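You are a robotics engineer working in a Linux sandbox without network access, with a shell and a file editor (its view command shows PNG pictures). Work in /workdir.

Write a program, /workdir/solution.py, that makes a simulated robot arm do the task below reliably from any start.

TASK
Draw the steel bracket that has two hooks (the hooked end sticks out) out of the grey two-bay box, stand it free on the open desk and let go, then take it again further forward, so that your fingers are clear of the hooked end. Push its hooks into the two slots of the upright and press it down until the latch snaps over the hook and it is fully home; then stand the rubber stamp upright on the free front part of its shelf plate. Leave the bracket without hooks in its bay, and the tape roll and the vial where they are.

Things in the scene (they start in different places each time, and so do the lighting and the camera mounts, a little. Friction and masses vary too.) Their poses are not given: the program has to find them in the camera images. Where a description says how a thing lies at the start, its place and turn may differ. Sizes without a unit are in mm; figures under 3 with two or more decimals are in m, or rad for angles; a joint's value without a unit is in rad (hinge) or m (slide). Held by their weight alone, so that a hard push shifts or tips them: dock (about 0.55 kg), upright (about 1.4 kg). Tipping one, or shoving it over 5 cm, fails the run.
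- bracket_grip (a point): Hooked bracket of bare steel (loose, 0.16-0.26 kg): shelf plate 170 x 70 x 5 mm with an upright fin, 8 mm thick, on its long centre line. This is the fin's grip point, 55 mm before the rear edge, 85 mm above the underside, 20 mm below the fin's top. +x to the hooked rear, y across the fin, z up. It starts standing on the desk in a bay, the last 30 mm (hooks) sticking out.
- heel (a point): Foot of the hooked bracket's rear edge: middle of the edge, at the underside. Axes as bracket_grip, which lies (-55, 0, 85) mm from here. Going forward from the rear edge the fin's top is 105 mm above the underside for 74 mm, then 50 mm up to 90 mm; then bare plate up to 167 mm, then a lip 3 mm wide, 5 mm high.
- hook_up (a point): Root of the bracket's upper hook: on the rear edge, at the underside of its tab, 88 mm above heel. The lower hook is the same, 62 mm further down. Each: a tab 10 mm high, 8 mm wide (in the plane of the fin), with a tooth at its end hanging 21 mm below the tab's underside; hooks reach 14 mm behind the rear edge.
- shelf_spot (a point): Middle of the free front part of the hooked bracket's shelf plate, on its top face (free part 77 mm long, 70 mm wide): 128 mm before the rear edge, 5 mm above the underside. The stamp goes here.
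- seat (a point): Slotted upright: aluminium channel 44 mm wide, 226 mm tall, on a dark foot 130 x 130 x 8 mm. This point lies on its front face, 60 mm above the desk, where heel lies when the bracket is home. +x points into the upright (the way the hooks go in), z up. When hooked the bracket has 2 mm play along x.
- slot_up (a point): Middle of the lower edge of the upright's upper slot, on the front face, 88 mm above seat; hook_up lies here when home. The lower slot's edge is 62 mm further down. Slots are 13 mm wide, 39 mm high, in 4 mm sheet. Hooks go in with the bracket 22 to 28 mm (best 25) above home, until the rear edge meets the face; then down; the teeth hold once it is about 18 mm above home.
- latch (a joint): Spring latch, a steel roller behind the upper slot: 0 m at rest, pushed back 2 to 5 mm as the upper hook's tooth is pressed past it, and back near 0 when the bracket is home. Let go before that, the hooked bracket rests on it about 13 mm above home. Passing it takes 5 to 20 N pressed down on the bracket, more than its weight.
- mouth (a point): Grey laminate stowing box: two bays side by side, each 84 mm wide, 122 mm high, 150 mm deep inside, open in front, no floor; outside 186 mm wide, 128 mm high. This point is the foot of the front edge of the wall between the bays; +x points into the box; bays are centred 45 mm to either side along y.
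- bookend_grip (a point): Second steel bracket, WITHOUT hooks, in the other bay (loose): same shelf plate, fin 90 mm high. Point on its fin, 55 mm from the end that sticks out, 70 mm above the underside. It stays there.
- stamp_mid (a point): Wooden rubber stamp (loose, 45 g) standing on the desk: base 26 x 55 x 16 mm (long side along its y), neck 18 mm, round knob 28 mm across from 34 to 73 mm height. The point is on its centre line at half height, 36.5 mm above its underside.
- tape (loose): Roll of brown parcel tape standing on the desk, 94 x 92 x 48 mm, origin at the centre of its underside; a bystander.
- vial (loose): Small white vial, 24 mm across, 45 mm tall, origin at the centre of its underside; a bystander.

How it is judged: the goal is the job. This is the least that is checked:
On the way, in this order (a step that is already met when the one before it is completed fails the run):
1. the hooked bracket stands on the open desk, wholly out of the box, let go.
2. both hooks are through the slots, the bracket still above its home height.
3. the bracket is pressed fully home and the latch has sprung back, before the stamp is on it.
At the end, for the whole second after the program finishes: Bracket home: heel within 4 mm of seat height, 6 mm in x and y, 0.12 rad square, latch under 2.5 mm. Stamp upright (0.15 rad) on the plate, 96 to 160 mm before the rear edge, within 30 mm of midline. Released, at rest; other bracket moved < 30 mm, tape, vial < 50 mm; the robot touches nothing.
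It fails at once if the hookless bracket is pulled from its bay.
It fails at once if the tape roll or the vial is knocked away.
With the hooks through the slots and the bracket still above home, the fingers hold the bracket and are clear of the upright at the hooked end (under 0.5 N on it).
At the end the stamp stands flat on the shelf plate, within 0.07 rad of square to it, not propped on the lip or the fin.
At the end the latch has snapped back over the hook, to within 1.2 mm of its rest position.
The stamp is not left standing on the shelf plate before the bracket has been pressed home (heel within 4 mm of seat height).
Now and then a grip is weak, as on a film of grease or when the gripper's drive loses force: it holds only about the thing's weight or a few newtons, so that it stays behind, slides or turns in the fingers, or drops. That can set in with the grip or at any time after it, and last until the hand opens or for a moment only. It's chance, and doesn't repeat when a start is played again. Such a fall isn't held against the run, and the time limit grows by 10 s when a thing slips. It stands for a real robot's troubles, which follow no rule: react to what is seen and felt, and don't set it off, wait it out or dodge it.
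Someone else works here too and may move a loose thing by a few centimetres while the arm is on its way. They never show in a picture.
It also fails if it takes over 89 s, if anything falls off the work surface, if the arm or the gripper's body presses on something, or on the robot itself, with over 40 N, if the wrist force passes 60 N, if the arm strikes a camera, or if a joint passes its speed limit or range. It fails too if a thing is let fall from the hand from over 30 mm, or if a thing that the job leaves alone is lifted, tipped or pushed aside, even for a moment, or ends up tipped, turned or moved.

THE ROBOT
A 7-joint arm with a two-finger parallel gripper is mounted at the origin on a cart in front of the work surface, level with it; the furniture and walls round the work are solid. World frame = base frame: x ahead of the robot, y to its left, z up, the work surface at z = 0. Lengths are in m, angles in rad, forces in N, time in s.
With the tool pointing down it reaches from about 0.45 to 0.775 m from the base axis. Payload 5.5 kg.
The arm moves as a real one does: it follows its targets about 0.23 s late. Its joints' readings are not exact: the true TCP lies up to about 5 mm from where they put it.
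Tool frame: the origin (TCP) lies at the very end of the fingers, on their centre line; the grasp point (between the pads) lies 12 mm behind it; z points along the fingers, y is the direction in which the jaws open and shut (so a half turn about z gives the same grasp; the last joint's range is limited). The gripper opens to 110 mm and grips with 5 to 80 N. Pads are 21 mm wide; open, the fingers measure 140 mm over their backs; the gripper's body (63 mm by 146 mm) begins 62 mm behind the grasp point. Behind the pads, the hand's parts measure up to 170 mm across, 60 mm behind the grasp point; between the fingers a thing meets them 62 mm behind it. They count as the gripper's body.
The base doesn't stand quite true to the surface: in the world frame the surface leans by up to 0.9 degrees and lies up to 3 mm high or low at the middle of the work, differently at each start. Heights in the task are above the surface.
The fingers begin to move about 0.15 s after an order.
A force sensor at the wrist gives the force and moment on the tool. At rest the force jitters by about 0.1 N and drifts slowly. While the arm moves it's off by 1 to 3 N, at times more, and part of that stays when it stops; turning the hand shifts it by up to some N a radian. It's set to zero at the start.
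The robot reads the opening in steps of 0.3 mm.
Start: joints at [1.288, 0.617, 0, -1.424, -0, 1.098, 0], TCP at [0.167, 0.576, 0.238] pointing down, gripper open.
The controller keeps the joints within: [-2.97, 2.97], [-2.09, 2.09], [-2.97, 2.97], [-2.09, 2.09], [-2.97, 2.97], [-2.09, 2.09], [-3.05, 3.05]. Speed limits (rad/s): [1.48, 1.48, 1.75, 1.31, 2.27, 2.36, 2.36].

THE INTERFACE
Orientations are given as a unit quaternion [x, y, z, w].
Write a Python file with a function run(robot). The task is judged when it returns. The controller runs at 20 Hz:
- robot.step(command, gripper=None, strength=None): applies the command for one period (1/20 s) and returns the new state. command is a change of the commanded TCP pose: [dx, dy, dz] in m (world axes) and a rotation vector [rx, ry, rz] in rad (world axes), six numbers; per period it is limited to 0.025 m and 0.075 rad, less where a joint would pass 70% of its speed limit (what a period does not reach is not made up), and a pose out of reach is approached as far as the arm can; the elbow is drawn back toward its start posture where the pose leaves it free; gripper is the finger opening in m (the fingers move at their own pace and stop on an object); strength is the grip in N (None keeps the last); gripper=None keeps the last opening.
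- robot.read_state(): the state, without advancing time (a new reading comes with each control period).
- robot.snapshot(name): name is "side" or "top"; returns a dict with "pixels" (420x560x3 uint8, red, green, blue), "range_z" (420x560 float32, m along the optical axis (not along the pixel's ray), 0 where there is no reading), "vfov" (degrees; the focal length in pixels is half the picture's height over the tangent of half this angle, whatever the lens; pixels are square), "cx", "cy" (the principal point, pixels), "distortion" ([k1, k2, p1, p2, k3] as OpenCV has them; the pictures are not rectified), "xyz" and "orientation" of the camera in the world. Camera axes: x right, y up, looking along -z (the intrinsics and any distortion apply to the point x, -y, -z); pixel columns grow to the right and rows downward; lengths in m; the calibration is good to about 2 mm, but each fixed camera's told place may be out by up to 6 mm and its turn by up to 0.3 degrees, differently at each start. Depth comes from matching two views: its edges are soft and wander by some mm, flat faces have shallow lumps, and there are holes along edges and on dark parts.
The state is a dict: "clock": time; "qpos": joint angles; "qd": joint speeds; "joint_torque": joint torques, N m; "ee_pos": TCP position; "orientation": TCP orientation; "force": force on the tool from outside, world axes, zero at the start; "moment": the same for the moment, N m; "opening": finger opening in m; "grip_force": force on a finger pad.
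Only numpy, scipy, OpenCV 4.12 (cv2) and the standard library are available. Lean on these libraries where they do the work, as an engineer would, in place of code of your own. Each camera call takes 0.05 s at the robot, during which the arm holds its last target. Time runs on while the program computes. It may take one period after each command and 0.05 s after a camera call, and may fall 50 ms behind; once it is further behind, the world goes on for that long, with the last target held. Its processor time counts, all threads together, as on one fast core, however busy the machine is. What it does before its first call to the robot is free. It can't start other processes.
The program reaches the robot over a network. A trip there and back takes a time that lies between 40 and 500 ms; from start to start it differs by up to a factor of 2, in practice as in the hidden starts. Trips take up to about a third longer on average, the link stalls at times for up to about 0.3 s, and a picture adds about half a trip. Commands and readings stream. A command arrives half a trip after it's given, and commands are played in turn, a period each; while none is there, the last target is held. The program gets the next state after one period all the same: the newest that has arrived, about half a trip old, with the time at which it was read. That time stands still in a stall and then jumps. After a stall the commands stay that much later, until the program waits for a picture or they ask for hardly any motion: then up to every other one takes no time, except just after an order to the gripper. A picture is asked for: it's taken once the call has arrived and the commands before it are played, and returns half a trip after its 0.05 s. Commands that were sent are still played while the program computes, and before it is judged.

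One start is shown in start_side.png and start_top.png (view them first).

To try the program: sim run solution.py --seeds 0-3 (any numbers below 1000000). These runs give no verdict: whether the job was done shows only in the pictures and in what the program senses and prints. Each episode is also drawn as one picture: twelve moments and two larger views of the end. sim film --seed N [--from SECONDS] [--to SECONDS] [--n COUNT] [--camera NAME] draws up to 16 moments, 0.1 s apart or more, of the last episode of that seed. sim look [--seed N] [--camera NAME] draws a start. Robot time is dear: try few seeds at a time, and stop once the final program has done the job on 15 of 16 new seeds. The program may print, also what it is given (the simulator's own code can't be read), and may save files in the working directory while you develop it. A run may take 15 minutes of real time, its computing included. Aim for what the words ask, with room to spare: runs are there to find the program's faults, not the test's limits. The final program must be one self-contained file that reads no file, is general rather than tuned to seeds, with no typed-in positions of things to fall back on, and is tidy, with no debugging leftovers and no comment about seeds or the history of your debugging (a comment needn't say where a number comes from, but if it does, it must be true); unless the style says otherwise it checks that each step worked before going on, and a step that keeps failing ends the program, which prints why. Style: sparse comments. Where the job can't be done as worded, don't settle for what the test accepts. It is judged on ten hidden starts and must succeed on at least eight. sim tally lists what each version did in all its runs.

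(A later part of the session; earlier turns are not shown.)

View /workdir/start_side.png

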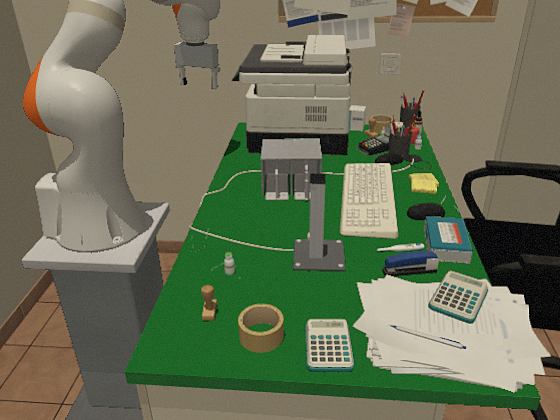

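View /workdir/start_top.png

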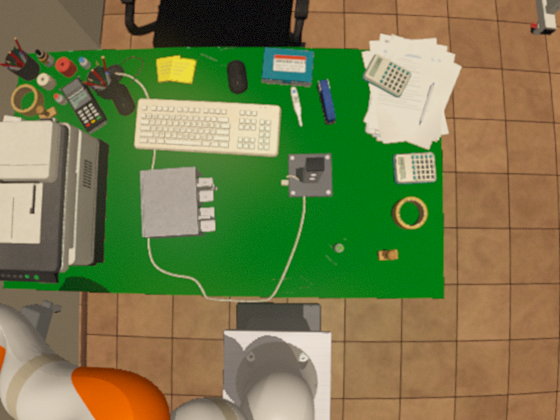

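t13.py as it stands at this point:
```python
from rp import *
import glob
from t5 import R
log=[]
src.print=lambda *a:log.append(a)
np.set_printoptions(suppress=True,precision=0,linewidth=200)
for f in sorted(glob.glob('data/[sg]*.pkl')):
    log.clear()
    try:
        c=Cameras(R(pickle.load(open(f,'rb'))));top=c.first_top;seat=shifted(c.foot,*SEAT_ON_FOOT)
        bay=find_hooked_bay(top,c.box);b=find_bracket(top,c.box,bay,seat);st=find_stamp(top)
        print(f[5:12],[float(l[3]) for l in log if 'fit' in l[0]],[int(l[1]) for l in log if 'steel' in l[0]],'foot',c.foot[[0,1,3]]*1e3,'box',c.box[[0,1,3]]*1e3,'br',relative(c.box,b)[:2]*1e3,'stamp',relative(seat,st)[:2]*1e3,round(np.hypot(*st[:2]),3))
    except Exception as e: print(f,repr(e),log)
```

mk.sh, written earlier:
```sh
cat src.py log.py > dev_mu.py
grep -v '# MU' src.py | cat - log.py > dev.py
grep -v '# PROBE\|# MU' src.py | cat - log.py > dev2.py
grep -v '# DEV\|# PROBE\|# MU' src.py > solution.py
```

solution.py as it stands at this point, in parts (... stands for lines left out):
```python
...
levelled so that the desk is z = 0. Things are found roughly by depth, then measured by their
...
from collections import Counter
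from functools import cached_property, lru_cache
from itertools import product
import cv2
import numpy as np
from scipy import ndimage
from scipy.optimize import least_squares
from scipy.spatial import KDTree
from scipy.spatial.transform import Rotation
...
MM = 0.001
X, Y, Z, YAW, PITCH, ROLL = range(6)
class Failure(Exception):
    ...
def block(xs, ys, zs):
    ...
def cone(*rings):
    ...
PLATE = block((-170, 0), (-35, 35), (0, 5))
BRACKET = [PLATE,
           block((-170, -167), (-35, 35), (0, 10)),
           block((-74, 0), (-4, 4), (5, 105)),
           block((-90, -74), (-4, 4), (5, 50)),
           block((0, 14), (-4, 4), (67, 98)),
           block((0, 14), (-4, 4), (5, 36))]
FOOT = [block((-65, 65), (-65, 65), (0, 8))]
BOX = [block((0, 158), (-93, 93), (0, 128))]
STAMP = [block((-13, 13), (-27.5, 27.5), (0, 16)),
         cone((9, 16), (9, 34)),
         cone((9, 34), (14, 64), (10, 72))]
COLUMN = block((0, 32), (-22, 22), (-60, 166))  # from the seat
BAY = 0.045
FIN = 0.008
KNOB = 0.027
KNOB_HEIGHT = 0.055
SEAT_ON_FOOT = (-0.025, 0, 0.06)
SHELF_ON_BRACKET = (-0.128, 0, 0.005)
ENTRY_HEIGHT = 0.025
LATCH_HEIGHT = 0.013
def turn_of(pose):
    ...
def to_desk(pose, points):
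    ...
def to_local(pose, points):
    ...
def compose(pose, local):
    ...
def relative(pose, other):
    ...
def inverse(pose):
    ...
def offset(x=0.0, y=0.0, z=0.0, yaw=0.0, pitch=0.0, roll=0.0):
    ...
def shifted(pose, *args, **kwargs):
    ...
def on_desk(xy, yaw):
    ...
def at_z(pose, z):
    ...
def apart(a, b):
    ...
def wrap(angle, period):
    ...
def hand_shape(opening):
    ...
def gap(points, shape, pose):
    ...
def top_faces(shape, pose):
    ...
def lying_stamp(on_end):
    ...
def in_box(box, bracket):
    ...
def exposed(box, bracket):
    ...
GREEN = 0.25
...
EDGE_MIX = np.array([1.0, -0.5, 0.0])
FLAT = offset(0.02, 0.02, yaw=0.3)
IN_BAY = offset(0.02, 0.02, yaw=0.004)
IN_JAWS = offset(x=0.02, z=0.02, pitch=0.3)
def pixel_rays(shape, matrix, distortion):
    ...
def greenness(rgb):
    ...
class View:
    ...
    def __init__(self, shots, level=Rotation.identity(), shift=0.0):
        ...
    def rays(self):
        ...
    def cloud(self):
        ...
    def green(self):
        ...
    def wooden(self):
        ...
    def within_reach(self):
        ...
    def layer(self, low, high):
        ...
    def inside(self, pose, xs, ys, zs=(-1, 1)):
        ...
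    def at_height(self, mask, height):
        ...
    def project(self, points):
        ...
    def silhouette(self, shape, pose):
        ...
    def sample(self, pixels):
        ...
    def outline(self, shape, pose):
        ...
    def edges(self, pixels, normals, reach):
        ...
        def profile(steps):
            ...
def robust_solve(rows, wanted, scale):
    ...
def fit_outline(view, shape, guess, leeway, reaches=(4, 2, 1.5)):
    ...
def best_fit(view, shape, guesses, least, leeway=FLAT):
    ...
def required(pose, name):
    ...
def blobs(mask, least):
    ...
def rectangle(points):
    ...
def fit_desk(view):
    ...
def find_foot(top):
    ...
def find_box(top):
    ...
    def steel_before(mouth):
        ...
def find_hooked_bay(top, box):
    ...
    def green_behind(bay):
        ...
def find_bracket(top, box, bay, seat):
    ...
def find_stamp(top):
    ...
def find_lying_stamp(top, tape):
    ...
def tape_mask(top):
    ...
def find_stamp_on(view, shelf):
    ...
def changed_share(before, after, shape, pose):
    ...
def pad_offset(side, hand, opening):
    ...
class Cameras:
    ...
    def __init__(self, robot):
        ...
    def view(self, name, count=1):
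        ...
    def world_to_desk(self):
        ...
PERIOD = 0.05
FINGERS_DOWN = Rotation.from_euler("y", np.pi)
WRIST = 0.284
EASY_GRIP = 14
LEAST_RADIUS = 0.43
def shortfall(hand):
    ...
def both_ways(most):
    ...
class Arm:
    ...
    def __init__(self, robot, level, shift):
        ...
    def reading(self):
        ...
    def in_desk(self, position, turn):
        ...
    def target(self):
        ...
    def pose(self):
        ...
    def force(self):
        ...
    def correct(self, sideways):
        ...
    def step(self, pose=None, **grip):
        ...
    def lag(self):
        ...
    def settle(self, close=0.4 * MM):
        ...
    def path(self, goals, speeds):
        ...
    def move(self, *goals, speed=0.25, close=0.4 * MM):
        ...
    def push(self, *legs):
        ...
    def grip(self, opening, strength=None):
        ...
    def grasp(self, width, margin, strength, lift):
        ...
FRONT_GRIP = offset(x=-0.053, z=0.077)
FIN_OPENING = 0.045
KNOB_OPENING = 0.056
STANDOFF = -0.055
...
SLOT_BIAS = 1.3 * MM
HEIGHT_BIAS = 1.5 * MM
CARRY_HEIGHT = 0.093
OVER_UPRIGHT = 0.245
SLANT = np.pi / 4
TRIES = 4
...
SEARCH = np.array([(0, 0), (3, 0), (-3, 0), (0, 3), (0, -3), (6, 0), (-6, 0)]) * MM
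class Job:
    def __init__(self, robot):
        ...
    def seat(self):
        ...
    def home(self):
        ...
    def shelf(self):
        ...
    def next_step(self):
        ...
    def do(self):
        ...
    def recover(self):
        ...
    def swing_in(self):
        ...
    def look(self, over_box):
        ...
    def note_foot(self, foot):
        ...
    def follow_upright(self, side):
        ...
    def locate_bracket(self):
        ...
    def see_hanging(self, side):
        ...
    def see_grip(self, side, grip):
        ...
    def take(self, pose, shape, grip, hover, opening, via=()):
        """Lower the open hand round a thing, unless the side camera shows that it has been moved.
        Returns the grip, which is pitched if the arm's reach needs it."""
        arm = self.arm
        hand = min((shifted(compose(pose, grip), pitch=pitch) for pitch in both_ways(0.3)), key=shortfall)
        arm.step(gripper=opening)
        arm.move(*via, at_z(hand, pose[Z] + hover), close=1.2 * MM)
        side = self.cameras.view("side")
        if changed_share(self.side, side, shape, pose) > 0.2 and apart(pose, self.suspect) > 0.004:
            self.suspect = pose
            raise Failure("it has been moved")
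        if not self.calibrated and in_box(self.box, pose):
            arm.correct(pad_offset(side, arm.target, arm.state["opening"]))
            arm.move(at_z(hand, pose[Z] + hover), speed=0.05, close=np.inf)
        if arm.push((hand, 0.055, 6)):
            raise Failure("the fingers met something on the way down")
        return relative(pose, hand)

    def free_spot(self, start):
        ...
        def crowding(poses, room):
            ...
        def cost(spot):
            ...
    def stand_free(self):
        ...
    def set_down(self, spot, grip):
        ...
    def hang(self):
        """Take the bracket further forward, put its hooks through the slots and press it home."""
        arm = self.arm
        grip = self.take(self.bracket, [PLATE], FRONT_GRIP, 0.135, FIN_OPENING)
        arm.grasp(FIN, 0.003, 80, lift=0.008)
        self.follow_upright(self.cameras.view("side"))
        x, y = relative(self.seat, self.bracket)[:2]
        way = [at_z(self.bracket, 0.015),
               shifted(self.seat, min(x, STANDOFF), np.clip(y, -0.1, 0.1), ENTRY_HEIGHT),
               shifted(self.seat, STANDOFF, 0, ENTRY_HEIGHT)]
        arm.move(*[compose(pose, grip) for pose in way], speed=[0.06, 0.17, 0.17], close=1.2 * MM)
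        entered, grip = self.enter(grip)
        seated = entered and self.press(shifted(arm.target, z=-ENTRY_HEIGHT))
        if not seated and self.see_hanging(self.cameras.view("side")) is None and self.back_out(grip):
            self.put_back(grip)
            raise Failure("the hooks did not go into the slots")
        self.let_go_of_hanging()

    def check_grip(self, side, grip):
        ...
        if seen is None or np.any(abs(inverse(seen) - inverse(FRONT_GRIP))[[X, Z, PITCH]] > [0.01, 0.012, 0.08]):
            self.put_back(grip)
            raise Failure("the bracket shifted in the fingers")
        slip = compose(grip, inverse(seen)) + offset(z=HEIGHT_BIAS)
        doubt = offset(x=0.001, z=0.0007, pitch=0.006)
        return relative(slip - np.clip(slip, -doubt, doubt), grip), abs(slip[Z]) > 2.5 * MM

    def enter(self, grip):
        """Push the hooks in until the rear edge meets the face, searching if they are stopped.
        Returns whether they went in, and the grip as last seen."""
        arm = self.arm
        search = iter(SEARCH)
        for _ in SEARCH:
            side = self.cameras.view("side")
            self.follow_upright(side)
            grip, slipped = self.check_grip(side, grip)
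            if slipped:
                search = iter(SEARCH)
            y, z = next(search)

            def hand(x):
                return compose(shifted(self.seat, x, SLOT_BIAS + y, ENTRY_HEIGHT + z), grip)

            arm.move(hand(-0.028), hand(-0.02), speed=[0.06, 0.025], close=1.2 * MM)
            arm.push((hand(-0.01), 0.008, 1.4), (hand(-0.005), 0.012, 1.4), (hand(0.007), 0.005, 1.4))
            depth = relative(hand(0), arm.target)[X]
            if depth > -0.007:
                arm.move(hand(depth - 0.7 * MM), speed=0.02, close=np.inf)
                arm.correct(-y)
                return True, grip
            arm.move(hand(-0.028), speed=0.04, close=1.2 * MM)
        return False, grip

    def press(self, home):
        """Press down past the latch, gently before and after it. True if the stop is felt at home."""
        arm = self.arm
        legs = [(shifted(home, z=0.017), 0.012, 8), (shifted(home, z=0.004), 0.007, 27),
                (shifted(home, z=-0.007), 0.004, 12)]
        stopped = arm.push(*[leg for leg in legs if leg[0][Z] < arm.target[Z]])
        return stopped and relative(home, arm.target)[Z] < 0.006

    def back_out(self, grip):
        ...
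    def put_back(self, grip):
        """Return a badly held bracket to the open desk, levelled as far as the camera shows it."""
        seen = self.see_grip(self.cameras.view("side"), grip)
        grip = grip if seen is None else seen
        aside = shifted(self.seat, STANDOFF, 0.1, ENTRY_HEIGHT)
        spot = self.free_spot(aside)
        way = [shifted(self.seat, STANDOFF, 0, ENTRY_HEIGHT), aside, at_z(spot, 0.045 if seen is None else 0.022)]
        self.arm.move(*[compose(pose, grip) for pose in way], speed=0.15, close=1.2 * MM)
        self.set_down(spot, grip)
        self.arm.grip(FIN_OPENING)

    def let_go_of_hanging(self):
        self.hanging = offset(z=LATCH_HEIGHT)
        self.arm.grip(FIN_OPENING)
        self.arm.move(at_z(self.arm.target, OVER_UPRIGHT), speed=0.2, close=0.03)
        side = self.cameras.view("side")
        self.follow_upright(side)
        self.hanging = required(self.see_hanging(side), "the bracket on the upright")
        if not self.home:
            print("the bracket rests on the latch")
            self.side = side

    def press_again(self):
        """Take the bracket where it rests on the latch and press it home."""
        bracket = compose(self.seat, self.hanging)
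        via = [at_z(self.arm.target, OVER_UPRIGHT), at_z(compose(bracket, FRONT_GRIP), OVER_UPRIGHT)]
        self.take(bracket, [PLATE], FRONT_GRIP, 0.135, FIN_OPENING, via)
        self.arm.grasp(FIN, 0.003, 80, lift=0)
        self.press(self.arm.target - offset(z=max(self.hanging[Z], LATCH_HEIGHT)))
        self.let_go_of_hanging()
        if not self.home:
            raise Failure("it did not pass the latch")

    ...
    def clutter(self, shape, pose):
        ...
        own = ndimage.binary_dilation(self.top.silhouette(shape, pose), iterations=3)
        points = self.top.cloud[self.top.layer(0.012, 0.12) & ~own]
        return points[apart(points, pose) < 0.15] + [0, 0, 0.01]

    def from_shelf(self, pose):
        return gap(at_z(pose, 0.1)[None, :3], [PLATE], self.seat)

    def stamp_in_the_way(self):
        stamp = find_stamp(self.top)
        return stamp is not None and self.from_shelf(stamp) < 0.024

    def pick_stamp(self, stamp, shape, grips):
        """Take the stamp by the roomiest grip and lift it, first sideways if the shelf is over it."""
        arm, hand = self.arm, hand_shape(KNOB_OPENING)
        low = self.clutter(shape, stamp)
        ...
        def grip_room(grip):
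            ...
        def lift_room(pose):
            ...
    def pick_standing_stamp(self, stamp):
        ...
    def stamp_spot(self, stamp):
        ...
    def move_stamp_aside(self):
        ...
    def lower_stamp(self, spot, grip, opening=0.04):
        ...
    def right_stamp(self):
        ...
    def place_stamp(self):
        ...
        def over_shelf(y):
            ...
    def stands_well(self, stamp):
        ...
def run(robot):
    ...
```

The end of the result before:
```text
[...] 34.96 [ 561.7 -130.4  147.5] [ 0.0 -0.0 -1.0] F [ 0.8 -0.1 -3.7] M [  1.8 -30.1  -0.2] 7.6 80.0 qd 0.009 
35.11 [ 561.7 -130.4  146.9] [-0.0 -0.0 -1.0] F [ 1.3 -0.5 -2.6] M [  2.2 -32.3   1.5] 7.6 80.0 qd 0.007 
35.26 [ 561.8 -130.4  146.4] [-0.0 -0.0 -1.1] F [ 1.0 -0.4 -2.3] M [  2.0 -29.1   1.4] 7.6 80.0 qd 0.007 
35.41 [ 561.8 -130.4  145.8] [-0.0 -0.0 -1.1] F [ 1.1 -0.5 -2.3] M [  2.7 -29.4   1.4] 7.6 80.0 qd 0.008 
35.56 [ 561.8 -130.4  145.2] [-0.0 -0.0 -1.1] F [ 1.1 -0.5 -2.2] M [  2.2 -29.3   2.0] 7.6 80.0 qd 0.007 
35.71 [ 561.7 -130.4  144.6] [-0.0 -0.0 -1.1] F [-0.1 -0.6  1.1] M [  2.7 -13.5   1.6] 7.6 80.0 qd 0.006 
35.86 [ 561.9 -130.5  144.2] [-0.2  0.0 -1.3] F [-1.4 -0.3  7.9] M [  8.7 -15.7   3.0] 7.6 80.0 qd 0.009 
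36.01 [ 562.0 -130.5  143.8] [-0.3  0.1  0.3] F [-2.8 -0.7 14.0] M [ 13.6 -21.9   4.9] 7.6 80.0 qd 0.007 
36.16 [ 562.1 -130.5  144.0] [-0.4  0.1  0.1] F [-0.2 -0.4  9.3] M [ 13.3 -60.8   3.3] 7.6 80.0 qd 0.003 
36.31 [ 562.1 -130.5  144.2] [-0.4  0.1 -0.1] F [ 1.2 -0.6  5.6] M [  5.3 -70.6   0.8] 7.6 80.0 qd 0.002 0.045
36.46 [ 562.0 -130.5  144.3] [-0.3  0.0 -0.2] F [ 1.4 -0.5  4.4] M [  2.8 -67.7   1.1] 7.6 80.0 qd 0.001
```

```bash
cd /workdir && python3 - <<'E'
s=open('src.py').read()
def rep(a,b):
    global s
    assert s.count(a)==1,(s.count(a),a); s=s.replace(a,b)
rep('''        arm.grasp(FIN, 0.003, 80, lift=0.008)
        self.follow_upright(self.cameras.view("side"))
''','''        if self.follow_upright(self.cameras.view("side")) and self.stamp_in_the_way():
            return
        arm.grasp(FIN, 0.003, 80, lift=0.008)
''')
rep('''            self.follow_upright(side)
            grip, slipped''','''            if self.follow_upright(side) and self.stamp_in_the_way(0.019):
                self.put_back(grip)
                raise Failure("the upright has been moved and the shelf would come down on the stamp")
            grip, slipped''')
rep('''    def stamp_in_the_way(self):
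        stamp = find_stamp(self.top)
        return stamp is not None and self.from_shelf(stamp) < 0.024''','''    def stamp_in_the_way(self, room=0.024):
        stamp = find_stamp(self.top)
        print("room", None if stamp is None else self.from_shelf(stamp))  # DEV
        return stamp is not None and self.from_shelf(stamp) < room''')
rep('''    def press(self, home):''','''    def press(self, home, speed):''')
rep('''        legs = [(shifted(home, z=0.017), 0.012, 8), (shifted(home, z=0.004), 0.007, 27),
''','''        load = max(arm.force[Z], 0)
        legs = [(shifted(home, z=0.017), 0.012, 8), (shifted(home, z=0.004), speed, 25 - load),
''')
rep("self.press(shifted(arm.target, z=-ENTRY_HEIGHT))","self.press(shifted(arm.target, z=-ENTRY_HEIGHT), 0.007)")
rep("max(self.hanging[Z], LATCH_HEIGHT)))","max(self.hanging[Z], LATCH_HEIGHT)), 0.004)")
rep('"""Return a badly held bracket to the open desk','"""Return the held bracket to the open desk')
open('src.py','w').write(s)
E
sh mk.sh; sim run dev2.py --seeds 103 | grep -v ' fit \|change\|steel'
```

```text
seed 103: ran (87.96 s, 0.99 s of it while the program computed)
  peaks (forces smoothed over 0.04 s; joint_speed as a share of its limit): {'wrist_N': 25.88, 'joint_speed': 0.47}; upsets: ['upright was moved 18 mm at 25.0 s']
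  printed:
      0.8 seat [587.1, -200.6, 60.0, 140.8, 0.0, 0.0] box [479.5, 281.2, 0.0, 1636.6, 0.0, 0.0] bracket [525.5, 254.6, 0.0, -1503.9, 0.0, 0.0]
      3.3 == stand free
      3.3 spot [557.7, 78.0, 0.0, 140.8, 0.0, 0.0]
      5.0    pads -1.5 34.5
     15.4 set down [0.2, 0.1, 0.5, 0.1, -0.4, 0.1]
     17.7 foot [-0.0, 0.0, 0.0, 0.4, 0.0, 0.0]
     17.7 miss [13.6, 11.2, -0.0, 10.0, 0.4, -0.0] 0.008695652173913044
     17.7 room 0.02644730832363834
     17.7 == hang
     22.3 follow [-0.0, -0.1, 0.0, -0.1, 0.0, 0.0] 0.88
     26.8 follow [-2.6, -17.7, 0.0, -0.1, 0.0, 0.0] 0.88
     26.8 room 0.008706267820416613
     33.9 set down [0.2, 0.0, -4.0, 0.0, -0.4, -0.0]
     34.4 hang: the upright has been moved and the shelf would come down on the stamp
     36.2 foot [-0.2, 0.1, 0.0, 2.9, 0.0, 0.0]
     36.2 room 0.008398380207856306
     36.2 == move stamp aside
     36.2 stamp [470.0, -279.3, 0.0, -172.4, 0.0, 0.0] grip [0.0, 0.0, 50.0, 0.0, 0.0, 0.0] 0.0217058540776416
     44.8 escape [0.0, 0.0, 8.0, 0.0, 0.0, 0.0]
     44.8 aside [406.1, -330.6, 0.0, 144.0, 0.0, 0.0]
     49.1 lowered [0.0, 0.0, 3.0, -0.0, 0.0, 0.0]
     53.0 foot [0.0, 0.0, 0.0, 0.2, 0.0, 0.0]
     53.0 room 0.05931859154887098
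     53.0 room 0.05931859154887098
     53.0 == hang
     57.5 follow [0.0, -0.0, 0.0, 0.0, 0.0, 0.0] 0.9
     61.9 follow [0.1, -0.0, 0.0, 2.2, 0.0, 0.0] 0.9
     61.9 slip [0.3, 0.0, -2.1, 0.0, -1.6, 0.0]
     66.9 enter 0.0 0.0 -0.06088930203070102
     71.7 press True [-0.0, 0.0, -0.9, 0.0, 0.0, -0.0]
     73.1 follow [1.6, 0.7, 0.0, 2.5, 0.0, 0.0] 0.9
     73.1 hanging [-0.5, -0.0, -1.7, 0.0, -21.1, -0.0]
     73.1 == place stamp
     73.1 stamp [405.0, -333.9, 0.0, 144.1, 0.0, 0.0] grip [0.0, 0.0, 50.0, 0.0, 0.0, 0.0] 0.020517791493902194
     79.5 escape [0.0, 0.0, 8.0, 0.0, 0.0, 0.0]
     81.6 follow [0.1, 0.1, 0.0, -4.1, 0.0, 0.0] 0.9
     84.9 lowered [-0.0, 0.0, -1.5, 0.0, -0.0, 0.0]
     86.5 placed [3.6, 0.9, -0.0, 0.0, 0.0, -0.0]
     86.5 done: the stamp stands on the bracket, which is seen -1.7 mm from home height
    log 36399
seed 103 drawn, picture: /workdir/pics/film_67_103.png
1 run
```

```bash
cd /workdir && python3 - <<'E'
s=open('src.py').read()
def rep(a,b):
    global s
    assert s.count(a)==1,(s.count(a),a); s=s.replace(a,b)
rep('''            side = self.cameras.view("side")
            if self.follow_upright(side) and self.stamp_in_the_way(0.019):
                self.put_back(grip)
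                raise Failure("the upright has been moved and the shelf would come down on the stamp")
            grip, slipped''','''            grip, slipped''')
rep('''            arm.move(hand(-0.028), speed=0.04, close=1.2 * MM)
''','''            arm.move(hand(-0.028), speed=0.04, close=1.2 * MM)
            side = self.cameras.view("side")
            self.follow_upright(side)
''')
rep("def enter(self, grip):","def enter(self, side, grip):")
rep('''        entered, grip = self.enter(grip)
''','''        side = self.cameras.view("side")
        if self.follow_upright(side) and self.stamp_in_the_way(0.019):
            print("the upright has been moved so that the stamp is in the way")
            self.put_back(grip)
            return
        entered, grip = self.enter(side, grip)
''')
rep('''        way = [shifted(self.seat, STANDOFF, 0, ENTRY_HEIGHT), aside, at_z(spot, 0.045 if seen is None else 0.022)]
        self.arm.move(*[compose(pose, grip) for pose in way], speed=0.15, close=1.2 * MM)
''','''        way = [shifted(self.seat, STANDOFF, 0, ENTRY_HEIGHT), aside, at_z(spot, 0.045 if seen is None else 0.018)]
        self.arm.move(*[compose(pose, grip) for pose in way], speed=0.2, close=0.003)
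''')
open('src.py','w').write(s)
E
sh mk.sh; python3 t13.py | awk -F'stamp' '{print $2}' | tr '\n' ' '; sim run solution.py --seeds 103,104,105,106; sim tally | tail -1
```

```text
 [-169. -157.] 0.536  [-119. -191.] 0.632  [ -42. -266.] 0.667  [-192. -166.] 0.446  [-162.  -63.] 0.496  [-168. -178.] 0.537  [ -82. -144.] 0.622  [-269. -128.] 0.449  [-255.  -93.] 0.463  [-145. -157.] 0.574  [-191.  -98.] 0.435  [-179. -114.] 0.448  [-155. -213.] 0.592  [-218. -225.] 0.488  [-162. -103.] 0.489  [-166. -311.] 0.55  [-132. -251.] 0.555  [-188.  -86.] 0.439  [-162. -159.] 0.458  [ -75. -139.] 0.632  [ -70. -158.] 0.658  [-137. -180.] 0.486  [-179. -128.] 0.473  [-193.  -22.] 0.456  [-155. -116.] 0.51  [-181.  -39.] 0.51  [-210. -202.] 0.484  [-238.  -52.] 0.424  [-203. -219.] 0.581  [-220. -135.] 0.474  [-157.  -64.] 0.463  [-142. -272.] 0.533 seed 103: ran (84.75 s, 0.97 s of it while the program computed)
  peaks (forces smoothed over 0.04 s; joint_speed as a share of its limit): {'wrist_N': 35.67, 'joint_speed': 0.47}; upsets: ['upright was moved 18 mm at 24.9 s']
  printed:
    the upright has been moved so that the stamp is in the way
    done: the stamp stands on the bracket, which is seen -1.4 mm from home height
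seed 104: ran (51.94 s, 0.41 s of it while the program computed)
  peaks (forces smoothed over 0.04 s; joint_speed as a share of its limit): {'wrist_N': 22.56, 'joint_speed': 0.46}
  printed:
    done: the stamp stands on the bracket, which is seen -0.6 mm from home height
seed 105: ran (62.34 s, 0.32 s of it while the program computed)
  peaks (forces smoothed over 0.04 s; joint_speed as a share of its limit): {'wrist_N': 29.8, 'joint_speed': 0.46}; upsets: ['upright was moved 29 mm at 24.5 s']
  printed:
    stand free: the grip is weak
    done: the stamp stands on the bracket, which is seen -4.5 mm from home height
seed 106: ran (53.26 s, 0.39 s of it while the program computed)
  peaks (forces smoothed over 0.04 s; joint_speed as a share of its limit): {'wrist_N': 30.22, 'joint_speed': 0.47}
  printed:
    done: the stamp stands on the bracket, which is seen -0.5 mm from home height
seed 103 drawn, picture: /workdir/pics/film_71_103.png
seed 104 drawn, picture: /workdir/pics/film_71_104.png
seed 105 drawn, picture: /workdir/pics/film_71_105.png
seed 106 drawn, picture: /workdir/pics/film_71_106.png
4 run
version 23, solution.py as it stands: 4 runs, on seeds 103-106; peak wrist force 36 N, highest fall 0 mm, largest shift of a thing to be left alone 0 mm
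```

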